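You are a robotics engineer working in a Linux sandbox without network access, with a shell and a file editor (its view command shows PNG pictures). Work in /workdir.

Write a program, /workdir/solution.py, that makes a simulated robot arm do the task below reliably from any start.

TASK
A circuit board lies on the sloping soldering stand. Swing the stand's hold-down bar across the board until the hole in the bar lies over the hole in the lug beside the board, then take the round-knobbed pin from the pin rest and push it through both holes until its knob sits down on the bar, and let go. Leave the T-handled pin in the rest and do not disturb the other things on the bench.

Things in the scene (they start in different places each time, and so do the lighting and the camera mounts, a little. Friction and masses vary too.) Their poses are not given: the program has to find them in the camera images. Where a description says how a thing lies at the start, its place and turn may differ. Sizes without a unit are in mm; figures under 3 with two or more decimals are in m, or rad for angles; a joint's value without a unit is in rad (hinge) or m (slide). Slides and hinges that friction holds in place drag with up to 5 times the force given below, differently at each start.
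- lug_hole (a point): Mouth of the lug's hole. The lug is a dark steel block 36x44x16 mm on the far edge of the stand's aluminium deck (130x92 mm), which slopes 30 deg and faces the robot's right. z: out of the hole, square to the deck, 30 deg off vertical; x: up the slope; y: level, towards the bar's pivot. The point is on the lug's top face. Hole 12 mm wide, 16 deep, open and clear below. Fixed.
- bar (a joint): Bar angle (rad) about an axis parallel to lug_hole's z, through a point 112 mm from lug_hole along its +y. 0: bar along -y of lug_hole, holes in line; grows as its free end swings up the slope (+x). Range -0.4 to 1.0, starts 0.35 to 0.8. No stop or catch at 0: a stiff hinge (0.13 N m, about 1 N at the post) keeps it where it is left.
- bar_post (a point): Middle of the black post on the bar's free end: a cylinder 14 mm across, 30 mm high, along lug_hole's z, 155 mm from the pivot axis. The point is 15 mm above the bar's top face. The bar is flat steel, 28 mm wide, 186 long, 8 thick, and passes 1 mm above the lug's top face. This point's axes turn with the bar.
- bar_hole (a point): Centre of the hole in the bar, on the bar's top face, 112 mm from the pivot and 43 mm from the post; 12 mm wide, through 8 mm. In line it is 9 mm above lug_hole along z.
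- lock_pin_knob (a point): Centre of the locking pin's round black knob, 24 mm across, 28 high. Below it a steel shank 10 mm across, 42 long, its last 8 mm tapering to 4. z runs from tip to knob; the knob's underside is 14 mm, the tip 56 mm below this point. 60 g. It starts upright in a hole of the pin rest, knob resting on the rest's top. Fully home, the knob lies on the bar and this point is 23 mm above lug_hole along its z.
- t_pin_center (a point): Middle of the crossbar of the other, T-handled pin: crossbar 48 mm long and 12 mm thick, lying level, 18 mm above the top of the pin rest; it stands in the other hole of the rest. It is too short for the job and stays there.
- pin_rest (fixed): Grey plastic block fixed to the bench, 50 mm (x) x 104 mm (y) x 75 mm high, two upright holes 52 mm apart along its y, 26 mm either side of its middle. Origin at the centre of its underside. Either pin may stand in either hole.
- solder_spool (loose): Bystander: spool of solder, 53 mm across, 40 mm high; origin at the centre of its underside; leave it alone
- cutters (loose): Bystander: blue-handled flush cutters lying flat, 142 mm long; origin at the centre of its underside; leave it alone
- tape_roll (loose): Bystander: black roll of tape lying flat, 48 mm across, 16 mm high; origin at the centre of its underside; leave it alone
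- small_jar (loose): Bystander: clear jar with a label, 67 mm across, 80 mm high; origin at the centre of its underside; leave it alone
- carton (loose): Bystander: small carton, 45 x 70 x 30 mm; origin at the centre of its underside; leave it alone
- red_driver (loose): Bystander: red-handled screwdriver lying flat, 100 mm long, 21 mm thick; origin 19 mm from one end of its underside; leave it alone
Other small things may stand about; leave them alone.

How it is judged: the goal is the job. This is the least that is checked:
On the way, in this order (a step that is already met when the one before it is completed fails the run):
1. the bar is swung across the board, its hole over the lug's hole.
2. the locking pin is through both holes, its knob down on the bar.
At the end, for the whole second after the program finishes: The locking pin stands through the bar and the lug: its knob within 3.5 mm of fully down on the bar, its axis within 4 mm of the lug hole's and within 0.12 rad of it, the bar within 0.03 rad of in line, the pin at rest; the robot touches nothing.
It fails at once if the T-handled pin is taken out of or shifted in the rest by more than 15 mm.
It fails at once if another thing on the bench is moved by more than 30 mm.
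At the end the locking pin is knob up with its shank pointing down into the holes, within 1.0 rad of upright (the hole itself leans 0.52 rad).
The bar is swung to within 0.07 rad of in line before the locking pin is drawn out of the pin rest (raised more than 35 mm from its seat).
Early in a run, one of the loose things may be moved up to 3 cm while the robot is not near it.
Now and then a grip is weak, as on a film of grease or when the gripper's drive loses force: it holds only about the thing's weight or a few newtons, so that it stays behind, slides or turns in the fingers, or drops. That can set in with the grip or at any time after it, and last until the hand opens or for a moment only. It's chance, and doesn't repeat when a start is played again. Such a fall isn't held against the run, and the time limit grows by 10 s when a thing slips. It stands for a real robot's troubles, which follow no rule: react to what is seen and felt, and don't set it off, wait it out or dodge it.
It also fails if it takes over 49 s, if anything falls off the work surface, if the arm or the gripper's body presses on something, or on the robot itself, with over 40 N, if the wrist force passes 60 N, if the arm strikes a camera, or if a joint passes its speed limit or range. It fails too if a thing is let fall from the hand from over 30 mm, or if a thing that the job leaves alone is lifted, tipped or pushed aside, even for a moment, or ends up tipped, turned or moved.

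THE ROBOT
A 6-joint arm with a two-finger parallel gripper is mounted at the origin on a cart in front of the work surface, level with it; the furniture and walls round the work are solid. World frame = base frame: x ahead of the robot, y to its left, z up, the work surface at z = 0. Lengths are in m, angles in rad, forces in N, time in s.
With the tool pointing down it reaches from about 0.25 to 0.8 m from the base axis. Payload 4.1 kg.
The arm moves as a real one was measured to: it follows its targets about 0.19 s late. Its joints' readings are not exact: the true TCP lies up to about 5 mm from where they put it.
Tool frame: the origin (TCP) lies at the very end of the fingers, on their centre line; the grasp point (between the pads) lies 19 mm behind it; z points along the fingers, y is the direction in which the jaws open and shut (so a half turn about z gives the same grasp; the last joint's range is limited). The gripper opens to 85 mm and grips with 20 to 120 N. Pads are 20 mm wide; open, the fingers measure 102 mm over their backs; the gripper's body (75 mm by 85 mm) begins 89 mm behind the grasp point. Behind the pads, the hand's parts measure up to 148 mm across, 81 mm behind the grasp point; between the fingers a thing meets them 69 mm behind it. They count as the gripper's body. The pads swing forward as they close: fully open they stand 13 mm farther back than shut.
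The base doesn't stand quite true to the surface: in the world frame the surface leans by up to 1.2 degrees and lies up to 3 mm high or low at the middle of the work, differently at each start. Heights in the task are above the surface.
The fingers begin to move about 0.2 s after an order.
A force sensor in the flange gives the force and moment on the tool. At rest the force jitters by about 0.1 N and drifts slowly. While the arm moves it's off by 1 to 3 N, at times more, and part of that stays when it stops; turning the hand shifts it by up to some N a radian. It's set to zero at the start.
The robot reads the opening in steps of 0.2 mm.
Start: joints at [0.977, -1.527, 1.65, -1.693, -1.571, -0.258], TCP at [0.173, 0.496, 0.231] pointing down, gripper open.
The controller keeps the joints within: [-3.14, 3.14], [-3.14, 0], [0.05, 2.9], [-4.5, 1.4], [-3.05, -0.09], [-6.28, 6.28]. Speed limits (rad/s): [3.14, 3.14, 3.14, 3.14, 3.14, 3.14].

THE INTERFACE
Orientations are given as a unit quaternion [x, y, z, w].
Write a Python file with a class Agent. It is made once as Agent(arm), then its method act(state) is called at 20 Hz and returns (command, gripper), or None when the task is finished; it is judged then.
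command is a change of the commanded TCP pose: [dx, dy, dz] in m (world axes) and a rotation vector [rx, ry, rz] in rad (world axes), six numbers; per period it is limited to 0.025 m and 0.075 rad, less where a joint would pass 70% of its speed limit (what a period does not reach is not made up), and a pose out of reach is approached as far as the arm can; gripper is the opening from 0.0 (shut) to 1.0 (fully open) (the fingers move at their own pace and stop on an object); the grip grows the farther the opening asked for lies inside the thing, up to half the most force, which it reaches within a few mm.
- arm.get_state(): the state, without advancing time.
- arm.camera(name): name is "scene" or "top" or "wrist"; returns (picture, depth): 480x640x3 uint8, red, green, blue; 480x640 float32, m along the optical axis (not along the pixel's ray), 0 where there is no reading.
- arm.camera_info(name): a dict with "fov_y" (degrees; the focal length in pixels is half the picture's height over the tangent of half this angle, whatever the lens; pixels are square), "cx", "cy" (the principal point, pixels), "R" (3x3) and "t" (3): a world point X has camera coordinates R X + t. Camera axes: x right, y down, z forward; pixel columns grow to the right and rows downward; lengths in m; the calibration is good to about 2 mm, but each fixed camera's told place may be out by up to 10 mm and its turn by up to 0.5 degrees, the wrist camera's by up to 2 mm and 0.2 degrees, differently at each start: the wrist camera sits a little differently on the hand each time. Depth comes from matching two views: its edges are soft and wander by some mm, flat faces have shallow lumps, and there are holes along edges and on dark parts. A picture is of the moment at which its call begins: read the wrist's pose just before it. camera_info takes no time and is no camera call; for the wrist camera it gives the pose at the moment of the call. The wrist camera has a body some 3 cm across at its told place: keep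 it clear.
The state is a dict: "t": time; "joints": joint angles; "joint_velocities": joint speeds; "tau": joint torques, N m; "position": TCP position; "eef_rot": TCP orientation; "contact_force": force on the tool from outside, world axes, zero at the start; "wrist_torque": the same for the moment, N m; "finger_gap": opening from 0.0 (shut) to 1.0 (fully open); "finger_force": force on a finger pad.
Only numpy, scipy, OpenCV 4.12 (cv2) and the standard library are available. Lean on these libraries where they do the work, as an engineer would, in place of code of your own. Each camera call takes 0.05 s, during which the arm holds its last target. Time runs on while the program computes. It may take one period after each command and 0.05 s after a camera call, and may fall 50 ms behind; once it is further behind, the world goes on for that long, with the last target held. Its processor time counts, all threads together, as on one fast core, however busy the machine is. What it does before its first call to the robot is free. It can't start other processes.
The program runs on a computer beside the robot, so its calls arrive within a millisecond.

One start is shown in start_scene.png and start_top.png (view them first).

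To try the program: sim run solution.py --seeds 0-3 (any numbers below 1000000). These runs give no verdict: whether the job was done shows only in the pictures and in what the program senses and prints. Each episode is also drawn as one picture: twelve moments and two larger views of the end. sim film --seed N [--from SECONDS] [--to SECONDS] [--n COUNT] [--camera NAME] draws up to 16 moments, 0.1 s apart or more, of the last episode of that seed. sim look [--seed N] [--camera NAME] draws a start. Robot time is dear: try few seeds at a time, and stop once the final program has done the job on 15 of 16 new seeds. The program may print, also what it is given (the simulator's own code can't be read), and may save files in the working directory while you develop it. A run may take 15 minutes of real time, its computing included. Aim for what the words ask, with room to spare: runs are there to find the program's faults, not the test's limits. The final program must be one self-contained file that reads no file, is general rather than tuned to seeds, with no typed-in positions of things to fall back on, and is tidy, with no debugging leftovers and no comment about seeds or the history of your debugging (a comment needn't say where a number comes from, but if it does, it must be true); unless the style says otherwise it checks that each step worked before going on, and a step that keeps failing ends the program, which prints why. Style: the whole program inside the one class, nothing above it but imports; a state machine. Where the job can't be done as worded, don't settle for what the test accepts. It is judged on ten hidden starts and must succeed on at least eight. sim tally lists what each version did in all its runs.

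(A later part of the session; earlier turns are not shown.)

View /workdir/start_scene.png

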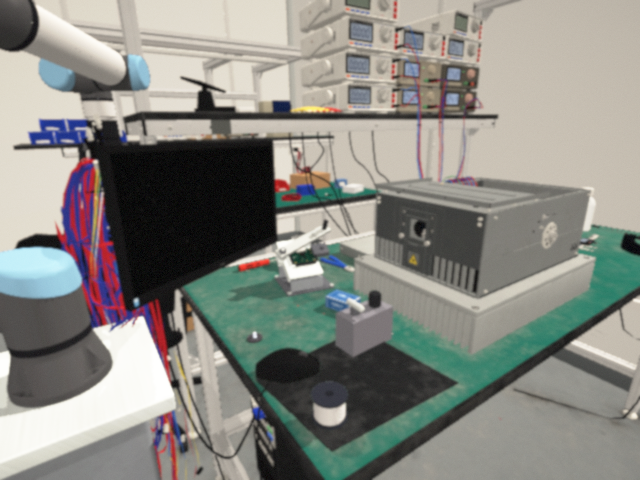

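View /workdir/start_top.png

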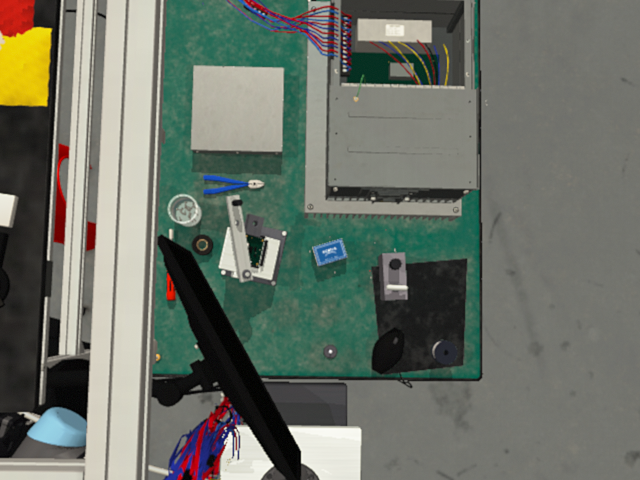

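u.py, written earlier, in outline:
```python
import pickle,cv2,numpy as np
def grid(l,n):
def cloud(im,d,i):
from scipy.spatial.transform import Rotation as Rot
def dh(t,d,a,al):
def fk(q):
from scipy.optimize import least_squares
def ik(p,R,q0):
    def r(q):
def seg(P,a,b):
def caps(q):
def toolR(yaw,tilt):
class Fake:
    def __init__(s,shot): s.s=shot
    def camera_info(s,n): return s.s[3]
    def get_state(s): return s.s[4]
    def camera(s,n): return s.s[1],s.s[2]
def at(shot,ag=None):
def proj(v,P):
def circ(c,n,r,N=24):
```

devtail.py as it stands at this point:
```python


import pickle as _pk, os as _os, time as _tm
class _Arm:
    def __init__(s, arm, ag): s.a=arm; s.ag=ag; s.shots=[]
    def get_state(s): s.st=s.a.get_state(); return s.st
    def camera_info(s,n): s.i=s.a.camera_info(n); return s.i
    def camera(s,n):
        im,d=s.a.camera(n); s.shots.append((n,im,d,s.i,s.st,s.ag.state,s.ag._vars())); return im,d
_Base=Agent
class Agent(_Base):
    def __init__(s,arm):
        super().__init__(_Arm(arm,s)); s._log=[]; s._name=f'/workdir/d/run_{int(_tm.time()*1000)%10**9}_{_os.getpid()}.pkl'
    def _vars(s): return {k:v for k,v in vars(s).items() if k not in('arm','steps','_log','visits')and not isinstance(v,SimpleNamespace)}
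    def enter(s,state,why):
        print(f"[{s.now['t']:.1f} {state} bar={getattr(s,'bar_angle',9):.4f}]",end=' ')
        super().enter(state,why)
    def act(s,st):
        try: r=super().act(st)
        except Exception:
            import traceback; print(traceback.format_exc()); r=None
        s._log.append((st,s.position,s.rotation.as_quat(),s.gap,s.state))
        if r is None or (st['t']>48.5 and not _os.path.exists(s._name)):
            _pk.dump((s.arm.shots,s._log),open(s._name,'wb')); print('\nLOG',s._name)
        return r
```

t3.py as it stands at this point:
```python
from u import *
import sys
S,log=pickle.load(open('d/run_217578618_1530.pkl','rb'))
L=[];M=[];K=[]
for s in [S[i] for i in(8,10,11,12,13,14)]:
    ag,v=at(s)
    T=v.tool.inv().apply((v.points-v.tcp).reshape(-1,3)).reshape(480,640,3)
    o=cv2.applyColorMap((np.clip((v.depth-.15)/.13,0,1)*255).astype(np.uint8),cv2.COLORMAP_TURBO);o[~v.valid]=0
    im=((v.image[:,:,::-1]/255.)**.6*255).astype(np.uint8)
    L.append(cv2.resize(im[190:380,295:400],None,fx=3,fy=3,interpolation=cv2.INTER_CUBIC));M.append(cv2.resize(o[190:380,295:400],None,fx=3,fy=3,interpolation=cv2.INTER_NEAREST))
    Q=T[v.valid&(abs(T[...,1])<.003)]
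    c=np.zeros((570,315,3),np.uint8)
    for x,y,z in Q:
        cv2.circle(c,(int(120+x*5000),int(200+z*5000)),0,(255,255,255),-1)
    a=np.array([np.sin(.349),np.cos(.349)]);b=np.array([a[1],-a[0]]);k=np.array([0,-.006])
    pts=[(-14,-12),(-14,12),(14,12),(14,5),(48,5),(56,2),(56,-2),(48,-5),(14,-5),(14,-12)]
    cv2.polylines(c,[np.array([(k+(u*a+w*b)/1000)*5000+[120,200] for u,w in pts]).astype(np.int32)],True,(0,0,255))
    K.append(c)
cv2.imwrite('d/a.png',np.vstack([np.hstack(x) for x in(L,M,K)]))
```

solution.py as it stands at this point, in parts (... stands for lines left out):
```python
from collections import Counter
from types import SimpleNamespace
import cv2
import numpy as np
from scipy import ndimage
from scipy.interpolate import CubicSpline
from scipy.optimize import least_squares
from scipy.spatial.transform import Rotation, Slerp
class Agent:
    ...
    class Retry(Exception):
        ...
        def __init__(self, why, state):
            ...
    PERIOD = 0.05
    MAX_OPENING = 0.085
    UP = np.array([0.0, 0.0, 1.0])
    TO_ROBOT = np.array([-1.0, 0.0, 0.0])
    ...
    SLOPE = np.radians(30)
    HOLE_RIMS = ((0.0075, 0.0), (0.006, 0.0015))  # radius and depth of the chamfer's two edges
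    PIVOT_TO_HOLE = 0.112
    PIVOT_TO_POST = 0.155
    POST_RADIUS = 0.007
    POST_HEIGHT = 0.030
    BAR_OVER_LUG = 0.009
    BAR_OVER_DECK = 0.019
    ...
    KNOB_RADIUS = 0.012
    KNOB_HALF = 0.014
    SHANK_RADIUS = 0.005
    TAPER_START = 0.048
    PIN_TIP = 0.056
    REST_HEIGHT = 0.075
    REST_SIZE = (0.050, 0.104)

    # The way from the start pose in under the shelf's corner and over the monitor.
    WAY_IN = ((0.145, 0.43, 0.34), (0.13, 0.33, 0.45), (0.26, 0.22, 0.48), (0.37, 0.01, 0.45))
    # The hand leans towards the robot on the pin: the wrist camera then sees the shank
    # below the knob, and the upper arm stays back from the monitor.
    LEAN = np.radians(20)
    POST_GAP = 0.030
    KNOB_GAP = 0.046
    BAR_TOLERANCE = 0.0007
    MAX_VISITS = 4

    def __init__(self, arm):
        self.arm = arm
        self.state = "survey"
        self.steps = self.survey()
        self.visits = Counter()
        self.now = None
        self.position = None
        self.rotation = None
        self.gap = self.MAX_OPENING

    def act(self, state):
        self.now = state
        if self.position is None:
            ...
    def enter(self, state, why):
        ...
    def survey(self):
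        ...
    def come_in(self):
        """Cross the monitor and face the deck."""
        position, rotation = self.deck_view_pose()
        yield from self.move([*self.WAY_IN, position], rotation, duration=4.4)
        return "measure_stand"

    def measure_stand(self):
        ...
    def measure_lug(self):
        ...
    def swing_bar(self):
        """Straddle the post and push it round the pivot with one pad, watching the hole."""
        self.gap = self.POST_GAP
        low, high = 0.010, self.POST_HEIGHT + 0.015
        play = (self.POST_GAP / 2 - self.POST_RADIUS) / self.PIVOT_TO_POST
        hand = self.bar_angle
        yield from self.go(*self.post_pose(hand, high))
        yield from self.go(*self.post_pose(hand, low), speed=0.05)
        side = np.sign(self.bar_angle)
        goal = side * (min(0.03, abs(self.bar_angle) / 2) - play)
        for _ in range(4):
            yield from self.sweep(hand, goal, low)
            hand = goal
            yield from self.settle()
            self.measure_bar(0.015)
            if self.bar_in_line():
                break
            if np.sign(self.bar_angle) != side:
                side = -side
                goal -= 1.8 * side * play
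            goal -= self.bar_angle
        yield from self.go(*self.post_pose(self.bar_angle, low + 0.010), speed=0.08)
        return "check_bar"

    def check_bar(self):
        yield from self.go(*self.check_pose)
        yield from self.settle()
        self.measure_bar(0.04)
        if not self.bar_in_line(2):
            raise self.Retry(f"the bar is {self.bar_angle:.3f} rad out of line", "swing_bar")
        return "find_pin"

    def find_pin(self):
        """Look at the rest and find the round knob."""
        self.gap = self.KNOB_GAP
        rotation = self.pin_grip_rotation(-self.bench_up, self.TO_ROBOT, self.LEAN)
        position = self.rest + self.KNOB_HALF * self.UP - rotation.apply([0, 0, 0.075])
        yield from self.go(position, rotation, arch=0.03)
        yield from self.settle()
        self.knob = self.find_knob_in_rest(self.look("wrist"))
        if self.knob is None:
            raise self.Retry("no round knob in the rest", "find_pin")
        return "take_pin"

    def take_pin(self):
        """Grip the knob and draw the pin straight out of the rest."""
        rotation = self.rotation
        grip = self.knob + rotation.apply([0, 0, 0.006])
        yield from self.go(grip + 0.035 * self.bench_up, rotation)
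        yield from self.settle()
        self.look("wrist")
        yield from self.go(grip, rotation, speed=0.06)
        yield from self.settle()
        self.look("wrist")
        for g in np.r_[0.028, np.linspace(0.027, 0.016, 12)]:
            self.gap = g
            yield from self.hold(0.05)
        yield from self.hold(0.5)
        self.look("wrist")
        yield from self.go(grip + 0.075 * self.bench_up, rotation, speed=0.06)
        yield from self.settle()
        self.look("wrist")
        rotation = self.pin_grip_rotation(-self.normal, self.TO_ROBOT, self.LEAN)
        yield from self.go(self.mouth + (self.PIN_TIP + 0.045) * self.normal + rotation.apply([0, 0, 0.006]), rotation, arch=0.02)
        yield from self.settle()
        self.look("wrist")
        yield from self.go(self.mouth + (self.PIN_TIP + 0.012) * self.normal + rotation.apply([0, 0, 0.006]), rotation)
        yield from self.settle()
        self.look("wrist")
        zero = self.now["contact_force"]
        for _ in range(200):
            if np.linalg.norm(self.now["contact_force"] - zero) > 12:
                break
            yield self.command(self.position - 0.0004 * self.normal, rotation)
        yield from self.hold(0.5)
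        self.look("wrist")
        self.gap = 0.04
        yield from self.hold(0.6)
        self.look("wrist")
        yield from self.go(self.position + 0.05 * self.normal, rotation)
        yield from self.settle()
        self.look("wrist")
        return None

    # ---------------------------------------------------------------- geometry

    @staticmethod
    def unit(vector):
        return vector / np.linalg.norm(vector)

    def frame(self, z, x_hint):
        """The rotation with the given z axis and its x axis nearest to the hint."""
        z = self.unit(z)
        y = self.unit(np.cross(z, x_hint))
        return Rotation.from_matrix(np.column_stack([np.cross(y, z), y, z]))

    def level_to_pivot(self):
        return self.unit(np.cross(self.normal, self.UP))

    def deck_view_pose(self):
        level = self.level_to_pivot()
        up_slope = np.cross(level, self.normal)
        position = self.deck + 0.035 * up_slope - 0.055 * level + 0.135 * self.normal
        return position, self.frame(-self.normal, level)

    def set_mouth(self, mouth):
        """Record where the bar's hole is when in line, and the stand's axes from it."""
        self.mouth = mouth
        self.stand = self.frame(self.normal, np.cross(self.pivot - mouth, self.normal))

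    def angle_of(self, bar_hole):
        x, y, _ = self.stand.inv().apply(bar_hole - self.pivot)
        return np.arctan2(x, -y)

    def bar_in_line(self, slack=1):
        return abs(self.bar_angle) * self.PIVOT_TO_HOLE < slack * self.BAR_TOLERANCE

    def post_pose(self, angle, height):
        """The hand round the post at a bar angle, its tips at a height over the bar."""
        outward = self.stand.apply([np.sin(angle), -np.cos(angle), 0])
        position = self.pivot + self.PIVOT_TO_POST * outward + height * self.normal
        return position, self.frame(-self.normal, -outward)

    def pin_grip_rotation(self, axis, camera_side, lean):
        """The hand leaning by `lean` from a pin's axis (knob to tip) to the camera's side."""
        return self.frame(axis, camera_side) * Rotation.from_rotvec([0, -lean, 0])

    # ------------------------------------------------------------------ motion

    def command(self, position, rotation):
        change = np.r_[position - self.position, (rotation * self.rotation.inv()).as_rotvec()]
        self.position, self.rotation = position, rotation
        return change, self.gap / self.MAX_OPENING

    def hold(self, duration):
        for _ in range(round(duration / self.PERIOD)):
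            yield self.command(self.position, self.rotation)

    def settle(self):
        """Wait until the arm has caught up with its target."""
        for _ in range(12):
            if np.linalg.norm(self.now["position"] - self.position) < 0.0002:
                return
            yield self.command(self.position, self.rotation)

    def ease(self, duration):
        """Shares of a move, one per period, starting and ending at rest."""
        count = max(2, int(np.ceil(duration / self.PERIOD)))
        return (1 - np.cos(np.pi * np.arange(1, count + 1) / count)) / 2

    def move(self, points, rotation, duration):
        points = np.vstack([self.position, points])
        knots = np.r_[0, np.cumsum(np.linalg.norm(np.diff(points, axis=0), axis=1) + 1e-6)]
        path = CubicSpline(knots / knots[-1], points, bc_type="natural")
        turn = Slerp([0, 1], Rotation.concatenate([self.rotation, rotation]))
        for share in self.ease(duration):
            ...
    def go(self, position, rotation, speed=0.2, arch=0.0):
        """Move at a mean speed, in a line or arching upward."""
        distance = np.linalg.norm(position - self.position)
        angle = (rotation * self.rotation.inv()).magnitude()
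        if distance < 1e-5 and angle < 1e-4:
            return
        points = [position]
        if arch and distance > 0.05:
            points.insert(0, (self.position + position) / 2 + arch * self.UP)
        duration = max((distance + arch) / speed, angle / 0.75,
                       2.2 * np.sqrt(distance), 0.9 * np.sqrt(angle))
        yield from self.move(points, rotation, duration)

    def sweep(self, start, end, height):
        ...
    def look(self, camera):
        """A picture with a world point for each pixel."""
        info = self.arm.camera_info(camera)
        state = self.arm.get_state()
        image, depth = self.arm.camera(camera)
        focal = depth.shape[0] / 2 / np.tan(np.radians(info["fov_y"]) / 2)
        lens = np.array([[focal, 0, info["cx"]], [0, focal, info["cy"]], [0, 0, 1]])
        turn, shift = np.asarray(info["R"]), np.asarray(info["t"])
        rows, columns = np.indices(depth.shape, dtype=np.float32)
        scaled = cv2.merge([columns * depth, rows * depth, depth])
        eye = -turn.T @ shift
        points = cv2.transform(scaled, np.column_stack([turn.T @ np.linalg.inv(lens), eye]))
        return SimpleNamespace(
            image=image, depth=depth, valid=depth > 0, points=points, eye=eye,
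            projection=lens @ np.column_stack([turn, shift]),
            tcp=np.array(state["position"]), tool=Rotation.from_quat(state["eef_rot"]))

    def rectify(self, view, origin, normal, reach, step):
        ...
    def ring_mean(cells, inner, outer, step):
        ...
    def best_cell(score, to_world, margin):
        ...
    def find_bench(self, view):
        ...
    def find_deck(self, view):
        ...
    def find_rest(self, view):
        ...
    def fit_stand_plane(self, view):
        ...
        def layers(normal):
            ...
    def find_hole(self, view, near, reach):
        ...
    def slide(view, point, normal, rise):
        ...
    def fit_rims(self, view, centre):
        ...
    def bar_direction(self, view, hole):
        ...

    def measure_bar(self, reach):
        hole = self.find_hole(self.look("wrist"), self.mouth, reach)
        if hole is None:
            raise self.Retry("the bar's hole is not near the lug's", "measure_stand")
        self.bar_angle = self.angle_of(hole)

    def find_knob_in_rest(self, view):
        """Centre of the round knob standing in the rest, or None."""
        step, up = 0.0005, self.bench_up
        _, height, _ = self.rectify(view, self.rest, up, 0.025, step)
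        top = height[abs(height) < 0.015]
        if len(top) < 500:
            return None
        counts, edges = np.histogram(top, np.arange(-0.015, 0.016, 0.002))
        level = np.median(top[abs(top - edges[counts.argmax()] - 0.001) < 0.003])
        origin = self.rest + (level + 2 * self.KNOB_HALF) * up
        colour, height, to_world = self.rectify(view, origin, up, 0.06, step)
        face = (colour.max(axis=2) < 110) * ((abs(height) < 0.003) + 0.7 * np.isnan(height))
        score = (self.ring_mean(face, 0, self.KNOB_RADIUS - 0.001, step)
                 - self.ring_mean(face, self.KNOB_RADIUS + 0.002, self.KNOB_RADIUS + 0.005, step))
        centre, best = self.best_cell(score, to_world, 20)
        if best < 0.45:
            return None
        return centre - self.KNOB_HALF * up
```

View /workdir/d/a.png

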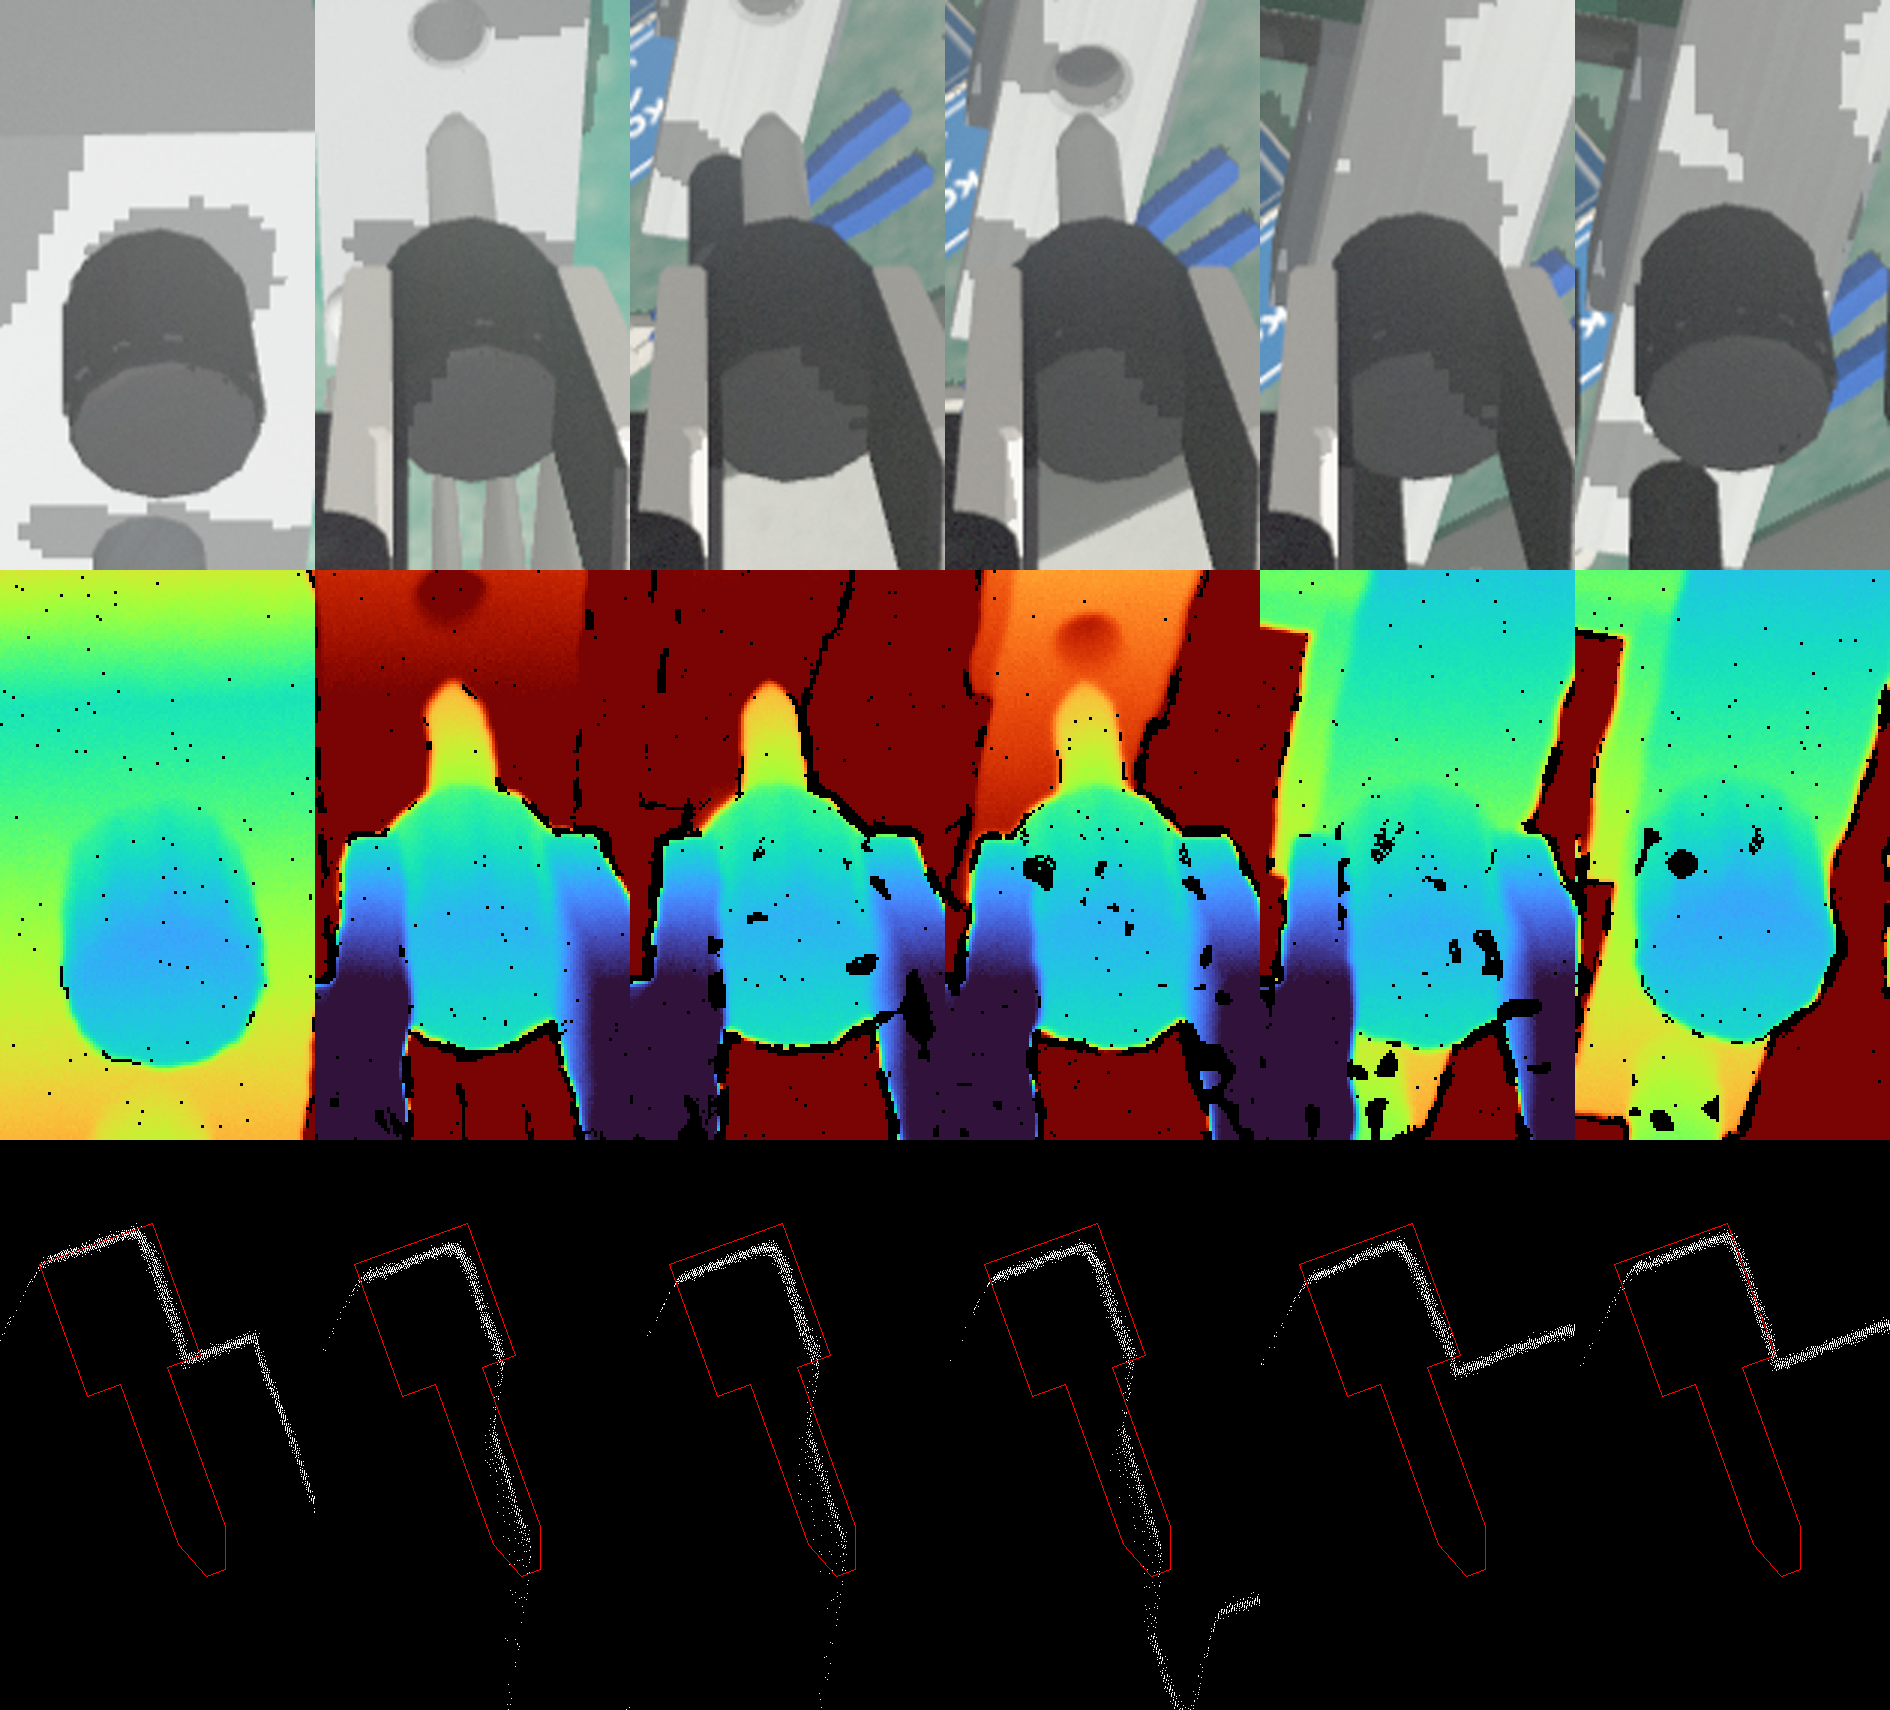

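```bash
cd /workdir; python3 - <<'E'
s=open('solution.py').read()
a=s.index("    def find_pin(self):");b=s.index("    # ---------------------------------------------------------------- geometry")
s=s[:a]+'''    def find_pin(self):
        """Look at the rest and find the round knob."""
        self.gap = self.KNOB_GAP
        rotation = self.grip_rotation(-self.bench_up, self.TO_ROBOT, self.LEAN)
        position = self.rest + self.KNOB_HALF * self.UP - rotation.apply([0, 0, 0.07])
        yield from self.go(position, rotation, arch=0.03)
        yield from self.settle()
        self.pin = self.pin_in_rest(self.look("wrist"))
        if self.pin is None:
            raise self.Retry("no round knob in the rest", "search_pin")
        return "grip_pin"

    def grip_pin(self):
        """Come down round the knob and close on it."""
        rotation = self.rotation
        self.grip_position = self.pin.knob + rotation.apply([0, 0, self.GRIP_DEPTH])
        yield from self.go(self.grip_position + 0.03 * self.bench_up, rotation)
        yield from self.approach(self.grip_position, "find_pin")
        yield from self.close_on_knob("find_pin")
        return "draw_pin"

    def draw_pin(self):
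        """Draw the pin straight up out of the rest and see that it came along."""
        yield from self.go(self.grip_position + 0.08 * self.bench_up, self.rotation, speed=0.09)
        yield from self.settle()
        self.measure_held_pin(self.look("wrist"))
        return "carry_pin"

    def carry_pin(self):
        """Carry the pin over the post and lower it to just above the hole."""
        above, rotation = self.insertion_pose(-self.POST_HEIGHT - 0.02)
        hover, _ = self.insertion_pose(-self.HOVER)
        crest = (self.position + above) / 2
        crest[2] = max(self.position[2], above[2]) + 0.015
        length = np.linalg.norm(above - self.position) + 0.06
        yield from self.move([crest, above, hover], rotation,
                             max(length / 0.16, self.turning_time(rotation)))
        return "aim_pin"

    def aim_pin(self):
        """See pin and hole in one picture, until the one points into the other."""
        for _ in range(4):
            yield from self.settle()
            view = self.look("wrist")
            self.measure_held_pin(view)
            hole = self.find_hole(view, self.mouth, 0.006)
            if hole is not None:
                self.mouth = hole
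            position, rotation = self.insertion_pose(-self.HOVER)
            if (np.linalg.norm(position - self.position) < 0.005
                    and (rotation * self.rotation.inv()).magnitude() < 0.06):
                return "insert_pin"
            yield from self.go(position, rotation, speed=0.06)
        raise self.Retry("the pin keeps moving in the fingers", "aim_pin")

    def insert_pin(self):
        """Push the pin home, giving way sideways."""
        zero = self.now["contact_force"]
        yield from self.go(*self.insertion_pose(-0.003), speed=0.04)
        shank = self.PIN_TIP - self.KNOB_HALF
        home, rotation = self.insertion_pose(shank)
        tips = (home - self.mouth) @ self.normal - self.PAD_HALF * abs(np.sin(self.held_lean()))
        home = home + max(0.0, 0.004 - tips) * self.normal
        yield from self.push(home, zero, entry=0.006)
        pin = self.pin_in_hole(self.look("wrist"))
        if pin is None or self.proud(pin) > shank - 0.018:
            yield from self.go(self.position + self.clear_of_hole() * self.normal, rotation, speed=0.04)
            raise self.Retry("the pin did not go in", "aim_pin")
        return "release_pin"

    def release_pin(self):
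        self.holding = False
        self.gap = self.KNOB_GAP - 0.006
        yield from self.hold(0.5)
        yield from self.go(self.position + 0.045 * self.normal, self.rotation, speed=0.08)
        return "check_pin"

    def check_pin(self):
        """With the hand clear, see that the knob sits on the bar."""
        yield from self.settle()
        self.pin = self.pin_in_hole(self.look("wrist"))
        if self.pin is None:
            raise self.Retry("the pin is not in the hole", "search_pin")
        if self.proud(self.pin) > 0.002:
            raise self.Retry(f"the knob is {1000 * self.proud(self.pin):.1f} mm off the bar", "press_pin")
        print(f"Done: the knob is {1000 * self.proud(self.pin):.1f} mm off the bar.")
        return None

    def press_pin(self):
        """Press the knob down with the shut fingertips."""
        self.gap = 0.0
        rotation = self.frame(-self.normal, self.TO_ROBOT)
        top = self.mouth + (self.proud(self.pin) + 2 * self.KNOB_HALF) * self.normal
        yield from self.go(top + 0.025 * self.normal, rotation)
        yield from self.hold(0.3)
        zero = self.now["contact_force"]
        yield from self.go(top + 0.004 * self.normal, rotation, speed=0.04)
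        yield from self.push(self.mouth + 2 * self.KNOB_HALF * self.normal, zero, entry=0.05)
        yield from self.go(self.position + 0.02 * self.normal, rotation)
        self.gap = self.KNOB_GAP
        yield from self.go(*self.hole_view_pose())
        return "check_pin"

    def search_pin(self):
        yield from self.go(self.position + 0.08 * self.UP, self.rotation)
        self.gap = 0.085
        yield from self.go(np.array([0.44, -0.1, 0.26]), self.frame(-self.UP, self.TO_ROBOT))
        yield from self.hold(1.0)
        self.look("wrist"), self.look("top"), self.look("scene")
        return None

'''+s[b:]
s=s.replace("pin_grip_rotation","grip_rotation")
s=s.replace('''    # ------------------------------------------------------------------ motion
''','''    def held_lean(self):
        return np.arctan2(self.held.axis[0], self.held.axis[2])

    def insertion_pose(self, depth):
        """The hand's pose that puts the held pin's tip `depth` into the bar's hole."""
        rotation = self.grip_rotation(-self.normal, self.TO_ROBOT, self.held_lean())
        knob = self.mouth + (self.PIN_TIP - depth) * self.normal
        return knob - rotation.apply(self.held.knob), rotation

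    def clear_of_hole(self):
        return max(0.0, (self.insertion_pose(-self.HOVER)[0] - self.position) @ self.normal)

    def hole_view_pose(self):
        rotation = self.grip_rotation(-self.normal, self.TO_ROBOT, self.LEAN)
        return self.mouth + 0.075 * self.normal, rotation

    def proud(self, pin):
        """How far the knob's underside stands off the bar."""
        return (pin.knob - self.mouth) @ self.normal - self.KNOB_HALF

    # ------------------------------------------------------------------ motion
''')
s=s.replace('''    def command(self, position, rotation):
''','''    def command(self, position, rotation):
        if self.holding and self.now["finger_gap"] * self.MAX_OPENING < self.SQUEEZE + 0.003:
            self.holding = False
            raise self.Retry("the pin has left the fingers", "search_pin")
''')
a=s.index("    def settle(self):");b=s.index("    def ease(")
s=s[:a]+'''    def settle(self):
        """Wait until the arm stands still, and take up any shortfall of its target."""
        yield from self.hold(0.2)
        for _ in range(10):
            before = self.now["position"]
            yield from self.hold(0.05)
            if np.linalg.norm(self.now["position"] - before) < 0.00012:
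                break
        if np.linalg.norm(self.now["position"] - self.position) > 0.0008:
            self.position = np.array(self.now["position"])
            self.rotation = Rotation.from_quat(self.now["eef_rot"])

'''+s[b:]
s=s.replace('''        duration = max((distance + arch) / speed, angle / 0.75,
                       2.2 * np.sqrt(distance), 0.9 * np.sqrt(angle))
        yield from self.move(points, rotation, duration)
''','''        duration = max((distance + arch) / speed, 2.2 * np.sqrt(distance), self.turning_time(rotation))
        yield from self.move(points, rotation, duration)

    def turning_time(self, rotation):
        angle = (rotation * self.rotation.inv()).magnitude()
        return max(angle / 0.75, 0.9 * np.sqrt(angle))

    def approach(self, position, retry_state):
        """Move in slowly; back out again on meeting anything."""
        start, zero = self.position, self.now["contact_force"]
        for step in self.go(position, self.rotation, speed=0.035):
            yield step
            if np.linalg.norm(self.now["contact_force"] - zero) > 10:
                yield self.command(np.array(self.now["position"]), self.rotation)
                yield from self.go(start, self.rotation)
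                raise self.Retry("the fingers met something", retry_state)

    def close_on_knob(self, retry_state):
        """Close the fingers; open them and grip anew if they do not hold firmly."""
        for _ in range(3):
            self.gap = 2 * self.KNOB_RADIUS
            yield from self.hold(0.25)
            self.gap = self.SQUEEZE
            yield from self.hold(0.6)
            width = self.now["finger_gap"] * self.MAX_OPENING
            if self.now["finger_force"] > 25 and width > self.SQUEEZE + 0.003:
                self.holding = True
                return
            print(f"The grip is weak ({self.now['finger_force']:.0f} N).")
            self.gap = self.KNOB_GAP - 0.01
            yield from self.hold(0.45)
        yield from self.go(self.position + 0.05 * self.UP, self.rotation)
        raise self.Retry("no firm grip on the knob", retry_state)

    def push(self, home, zero, entry):
        """Push along the hole's axis until it resists, slowly for `entry` and near `home`."""
        start = self.position
        while True:
            force = self.now["contact_force"] - zero
            axial = force @ self.normal
            lateral = force - axial * self.normal
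            left = (self.position - home) @ self.normal
            if axial > (7 if left < 0.002 else 14) or np.linalg.norm(lateral) > 25 or left < -0.002:
                break
            if left < 0.002:
                speed = 0.005
            elif (start - self.position) @ self.normal < entry:
                speed = 0.010
            else:
                speed = min(0.022, 0.005 + 4 * (left - 0.002))
            give = 0.00015 * lateral * max(0.0, 1 - 2.0 / (np.linalg.norm(lateral) + 1e-9))
            yield self.command(self.position + (give - speed * self.normal) * self.PERIOD, self.rotation)
        if axial > 7:
            lead = (self.now["position"] - self.position) @ self.normal
            yield self.command(self.position + lead * self.normal, self.rotation)
        yield from self.hold(0.2)
''')
s=s.replace('''        self.gap = self.MAX_OPENING

''','''        self.gap = self.MAX_OPENING
        self.holding = False
        self.pin_samples = self.sample_pin()

''',1)
s=s.replace('''    KNOB_GAP = 0.046
''','''    KNOB_GAP = 0.046
    SQUEEZE = 0.012
    PAD_HALF = 0.011
    GRIP_DEPTH = 0.007
    HOVER = 0.016
''')
s=s.replace("duration=4.4","duration=4.9")
s=s.replace('''        yield from self.go(*self.post_pose(hand, low), speed=0.05)
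''','''        yield from self.approach(self.post_pose(hand, low)[0], "measure_stand")
''')
a=s.index("    def find_knob_in_rest")
s=s[:a]+'''    def sample_pin(self):
        """Spots on the pin's surface: distance along the axis, radius, bearing, kind."""
        side = [(along, self.KNOB_RADIUS, bearing, 0)
                for along in (-0.009, 0.0, 0.009) for bearing in (-0.8, -0.4, 0.0, 0.4, 0.8)]
        top = [(-self.KNOB_HALF, 0.008, bearing, 1) for bearing in np.arange(8) * np.pi / 4]
        shank = [(along, self.SHANK_RADIUS, 0.0, 2) for along in np.linspace(0.02, 0.047, 10)]
        return np.array(side + top + [(-self.KNOB_HALF, 0.0, 0.0, 1)] + shank).T

    def score_pins(self, view, knobs, axes, tolerance):
        """For pin poses (knob centre, axis to the tip), how well the view bears each out.

        A spot on the pin's near side counts for the pose if the depth there agrees and
        the knob is dark, against it if the camera sees through it, and not if hidden.
        """
        along, radius, bearing, kind = self.pin_samples
        to_eye = view.eye - knobs
        to_eye /= np.linalg.norm(to_eye, axis=1)[:, None]
        sideways = np.cross(axes, to_eye)
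        sideways /= np.linalg.norm(sideways, axis=1)[:, None] + 1e-9
        basis = np.stack([axes, np.cross(sideways, axes), sideways], axis=2)
        local = np.array([along, radius * np.cos(bearing), radius * np.sin(bearing)])
        lens = view.projection
        u, v, depth = np.moveaxis(
            lens[:, :3] @ basis @ local + (knobs @ lens[:, :3].T + lens[:, 3])[..., None], 1, 0)
        rows = np.clip(np.rint(v / depth).astype(int), 0, view.depth.shape[0] - 1)
        columns = np.clip(np.rint(u / depth).astype(int), 0, view.depth.shape[1] - 1)
        seen = view.depth[rows, columns]
        votes = np.clip(1.5 - abs(seen - depth) / tolerance, 0, 1)
        votes[seen == 0] = 0.3
        votes *= view.dark[rows, columns] | (kind == 2)
        votes[seen > depth + 2 * tolerance] = -1
        votes[np.outer((axes * to_eye).sum(axis=1) > -0.2, kind == 1)] = 0.3
        return votes.mean(axis=1)

    def pin_distance(self, points, knob, axis):
        """Signed distances of points from the pin's surface."""
        along = (points - knob) @ axis
        radial = np.linalg.norm(points - knob - along[:, None] * axis, axis=1)
        taper = np.interp(along, [self.TAPER_START, self.PIN_TIP], [self.SHANK_RADIUS, 0.002])
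        return np.minimum(np.maximum(radial - self.KNOB_RADIUS, abs(along) - self.KNOB_HALF),
                          np.maximum(radial - taper, np.maximum(along - self.PIN_TIP, -along)))

    def locate_pin(self, view, knobs, axes, turns=(), keep=None, least=0.45):
        """The best of some pin poses, refined on the depth points, or None.

        The refinement may turn the pin about the directions in `turns`; `keep` picks the
        points that it may use.
        """
        knobs, axes = (a.reshape(-1, 3) for a in np.broadcast_arrays(knobs[:, None], axes[None]))
        best = self.score_pins(view, knobs, axes, 0.004).argmax()
        knob, axis = knobs[best], axes[best]
        points = view.points[::2, ::2][view.valid[::2, ::2]]
        points = points[((points - knob.astype(np.float32)) ** 2).sum(axis=1) < 0.06 ** 2]
        if keep is not None:
            points = points[keep(points)]
        turns = np.reshape(turns, (-1, 3))

        def pose(change):
            return knob + change[:3], Rotation.from_rotvec(change[3:] @ turns * 30).apply(axis)

        for band in (0.004, 0.002):
            near = points[abs(self.pin_distance(points, knob, axis)) < band]
            if len(near) < 40:
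                return None
            fit = least_squares(lambda change: self.pin_distance(near, *pose(change)),
                                np.zeros(3 + len(turns)), loss="cauchy", f_scale=0.0007,
                                x_scale=0.001, max_nfev=12)
            knob, axis = pose(fit.x)
        score = self.score_pins(view, knob[None], axis[None], 0.003)[0]
        return SimpleNamespace(knob=knob, axis=axis, score=score) if score > least else None

    @staticmethod
    def lattice(*ranges):
        return np.stack(np.meshgrid(*ranges), axis=-1).reshape(-1, len(ranges))

    def pin_in_rest(self, view):
        """The pin standing in the rest, or None."""
        up = self.bench_up
        across = np.arange(-0.048, 0.049, 0.004)
        knobs = self.rest + self.lattice(across, across, self.KNOB_HALF + np.arange(-0.012, 0.013, 0.004))
        pin = self.locate_pin(view, knobs, -up[None], least=0.4)
        return pin

    def pin_in_hole(self, view):
        """The pin standing in the bar's hole at any depth, or None."""
        across = np.arange(-0.003, 0.0031, 0.003)
        knobs = self.mouth + self.stand.apply(
            self.lattice(across, across, np.arange(self.KNOB_HALF, self.PIN_TIP, 0.002)))
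        return self.locate_pin(view, knobs, -self.normal[None], least=0.4,
                               keep=lambda points: self.off_the_pads(view, points)
                               & ((points - self.mouth) @ self.normal > 0.003))

    def off_the_pads(self, view, points):
        tool = view.tool.inv().apply(points - view.tcp)
        return (abs(tool[:, 1]) < 0.009) | (tool[:, 2] > 0.003)

    def measure_held_pin(self, view):
        """Record where the pin lies between the pads, in the tool's frame."""
        knobs = self.lattice(np.arange(-0.012, 0.0121, 0.003), [0.0], np.arange(-0.027, 0.0151, 0.003))
        leans = np.radians(np.arange(-20, 111, 5))
        axes = np.column_stack([np.sin(leans), 0 * leans, np.cos(leans)])
        pin = self.locate_pin(view, view.tcp + view.tool.apply(knobs), view.tool.apply(axes),
                              turns=view.tool.apply([0, 1, 0]),
                              keep=lambda points: self.off_the_pads(view, points))
        if pin is None:
            raise self.Retry("cannot see the pin in the fingers", self.state)
        back = view.tool.inv()
        self.held = SimpleNamespace(knob=back.apply(pin.knob - view.tcp), axis=back.apply(pin.axis),
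                                    score=pin.score)
'''
s=s.replace("image=image, depth=depth, valid=depth > 0, points=points, eye=eye,","image=image, depth=depth, valid=depth > 0, points=points, eye=eye,\n            dark=cv2.inRange(image, (0, 0, 0), (120, 120, 120)) > 0,")
open('solution.py','w').write(s)
d=open('devtail.py').read()
d=d.replace("and not isinstance(v,SimpleNamespace)","")
d=d.replace('''        print(f"[{s.now['t']:.1f} {state} bar={getattr(s,'bar_angle',9):.4f}]",end=' ')
''','''        x=''
        if s.state in('measure_stand','swing_bar','check_bar'): x=f" bar={getattr(s,'bar_angle',9):.4f}"
        if s.state in('draw_pin','aim_pin') and hasattr(s,'held'): x=f" held={(s.held.knob*1000).round(1)} {np.degrees(s.held_lean()):.1f} sc={s.held.score:.2f}"
        if s.state in('find_pin','check_pin') and getattr(s,'pin',None): x=f" sc={s.pin.score:.2f}"
        print(f"[{s.now['t']:.1f} {s.state}{x}]",end=' ')
''')
d=d.replace("print('\\nLOG',s._name)","print('\\nLOG',s._name,'weak',[round(l[0]['t'],2) for l in s._log if l[4] in('draw_pin','carry_pin','aim_pin','insert_pin') and l[0]['finger_force']<25][::4])")
open('devtail.py','w').write(d)
E
cat >> u.py <<'E'
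def pinpts(p): return np.vstack([circ(p.knob+z*p.axis,p.axis,r) for z,r in((-.014,.012),(.014,.012),(.048,.005),(.056,.002))])
E
cat > t4.py <<'E'
from u import *
import time
S,log=pickle.load(open('d/run_217578618_1530.pkl','rb'))
L=[]
for i in range(6,16):
    ag,v=at(S[i]);t=time.time()
    if i<10: p=ag.pin_in_rest(v)
    elif i<13:
        ag.measure_held_pin(v);p=ag.held;print(p.knob*1000,np.degrees(ag.held_lean()))
        p.knob=v.tcp+v.tool.apply(p.knob);p.axis=v.tool.apply(p.axis)
        if i>10:
            h=ag.find_hole(v,ag.mouth,.006);print('hole',(h-ag.mouth)*1000)
    else: p=ag.pin_in_hole(v);print('proud',ag.proud(p)*1000,ag.stand.inv().apply(p.knob-ag.mouth)*1000)
    print(i,p,time.time()-t)
    pts=pinpts(p)
    if i in(11,12): pts=np.vstack([pts,circ(h,ag.normal,.0075)])
    L.append(crop(v,p.knob+.02*p.axis,pts,75,3,.6))
ag,v=at(S[10]);print('neg',ag.pin_in_rest(v));ag,v=at(S[5]);print('neg',ag.pin_in_hole(v));ag,v=at(S[12]);print('neg',ag.pin_in_hole(v))
cv2.imwrite('d/a.png',grid(L,4))
E
python3 t4.py
```

View /workdir/d/a.png

```text
6 namespace(knob=array([ 0.4872, -0.2029,  0.0918]), axis=array([-0.0178,  0.004 , -0.9998]), score=np.float64(0.6518735101434566)) 0.021277666091918945
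7 namespace(knob=array([ 0.4873, -0.2031,  0.0919]), axis=array([-0.0178,  0.004 , -0.9998]), score=np.float64(0.7007958294671071)) 0.016938209533691406
8 namespace(knob=array([ 0.4873, -0.2031,  0.0918]), axis=array([-0.0178,  0.004 , -0.9998]), score=np.float64(0.6967038049697374)) 0.017343521118164062
9 namespace(knob=array([ 0.4875, -0.2031,  0.0918]), axis=array([-0.0178,  0.004 , -0.9998]), score=np.float64(0.6950672887887541)) 0.017100095748901367
[-1.4089 -1.0686 -1.9571] 19.915953458098677
10 namespace(knob=array([ 0.4888, -0.2033,  0.1636]), axis=array([-0.0162,  0.0042, -0.9999]), score=np.float64(0.8485761963191808)) 0.017491817474365234
[-1.3806 -1.1865 -1.9725] 19.963750629135436
hole [-0.2291  0.3364 -0.0656]
11 namespace(knob=array([ 0.5413, -0.0001,  0.1874]), axis=array([ 0.0923,  0.4905, -0.8665]), score=np.float64(0.8328428689355285)) 0.027683496475219727
[-1.3968 -1.2078 -1.9732] 19.690205626992974
hole [-0.3279  0.2872 -0.0803]
12 namespace(knob=array([0.5443, 0.0161, 0.1589]), axis=array([ 0.0971,  0.4904, -0.8661]), score=np.float64(0.8376557833245827)) 0.0269930362701416
proud -0.33935565192443234 [ 0.4815 -1.5216 13.6606]
13 namespace(knob=array([0.5484, 0.0416, 0.1153]), axis=array([ 0.0915,  0.4906, -0.8666]), score=np.float64(0.6523598947593856)) 0.011321067810058594
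proud -0.2504615132600634 [-0.6554  0.598  13.7495]
14 namespace(knob=array([0.5461, 0.041 , 0.1148]), axis=array([ 0.0915,  0.4906, -0.8666]), score=np.float64(0.6959857980477608)) 0.012175321578979492
proud -0.16958141385975228 [-0.7072  0.2401 13.8304]
15 namespace(knob=array([0.5465, 0.0409, 0.1149]), axis=array([ 0.0915,  0.4906, -0.8666]), score=np.float64(0.7056548859322355)) 0.009700775146484375
neg None
neg None
neg None
```

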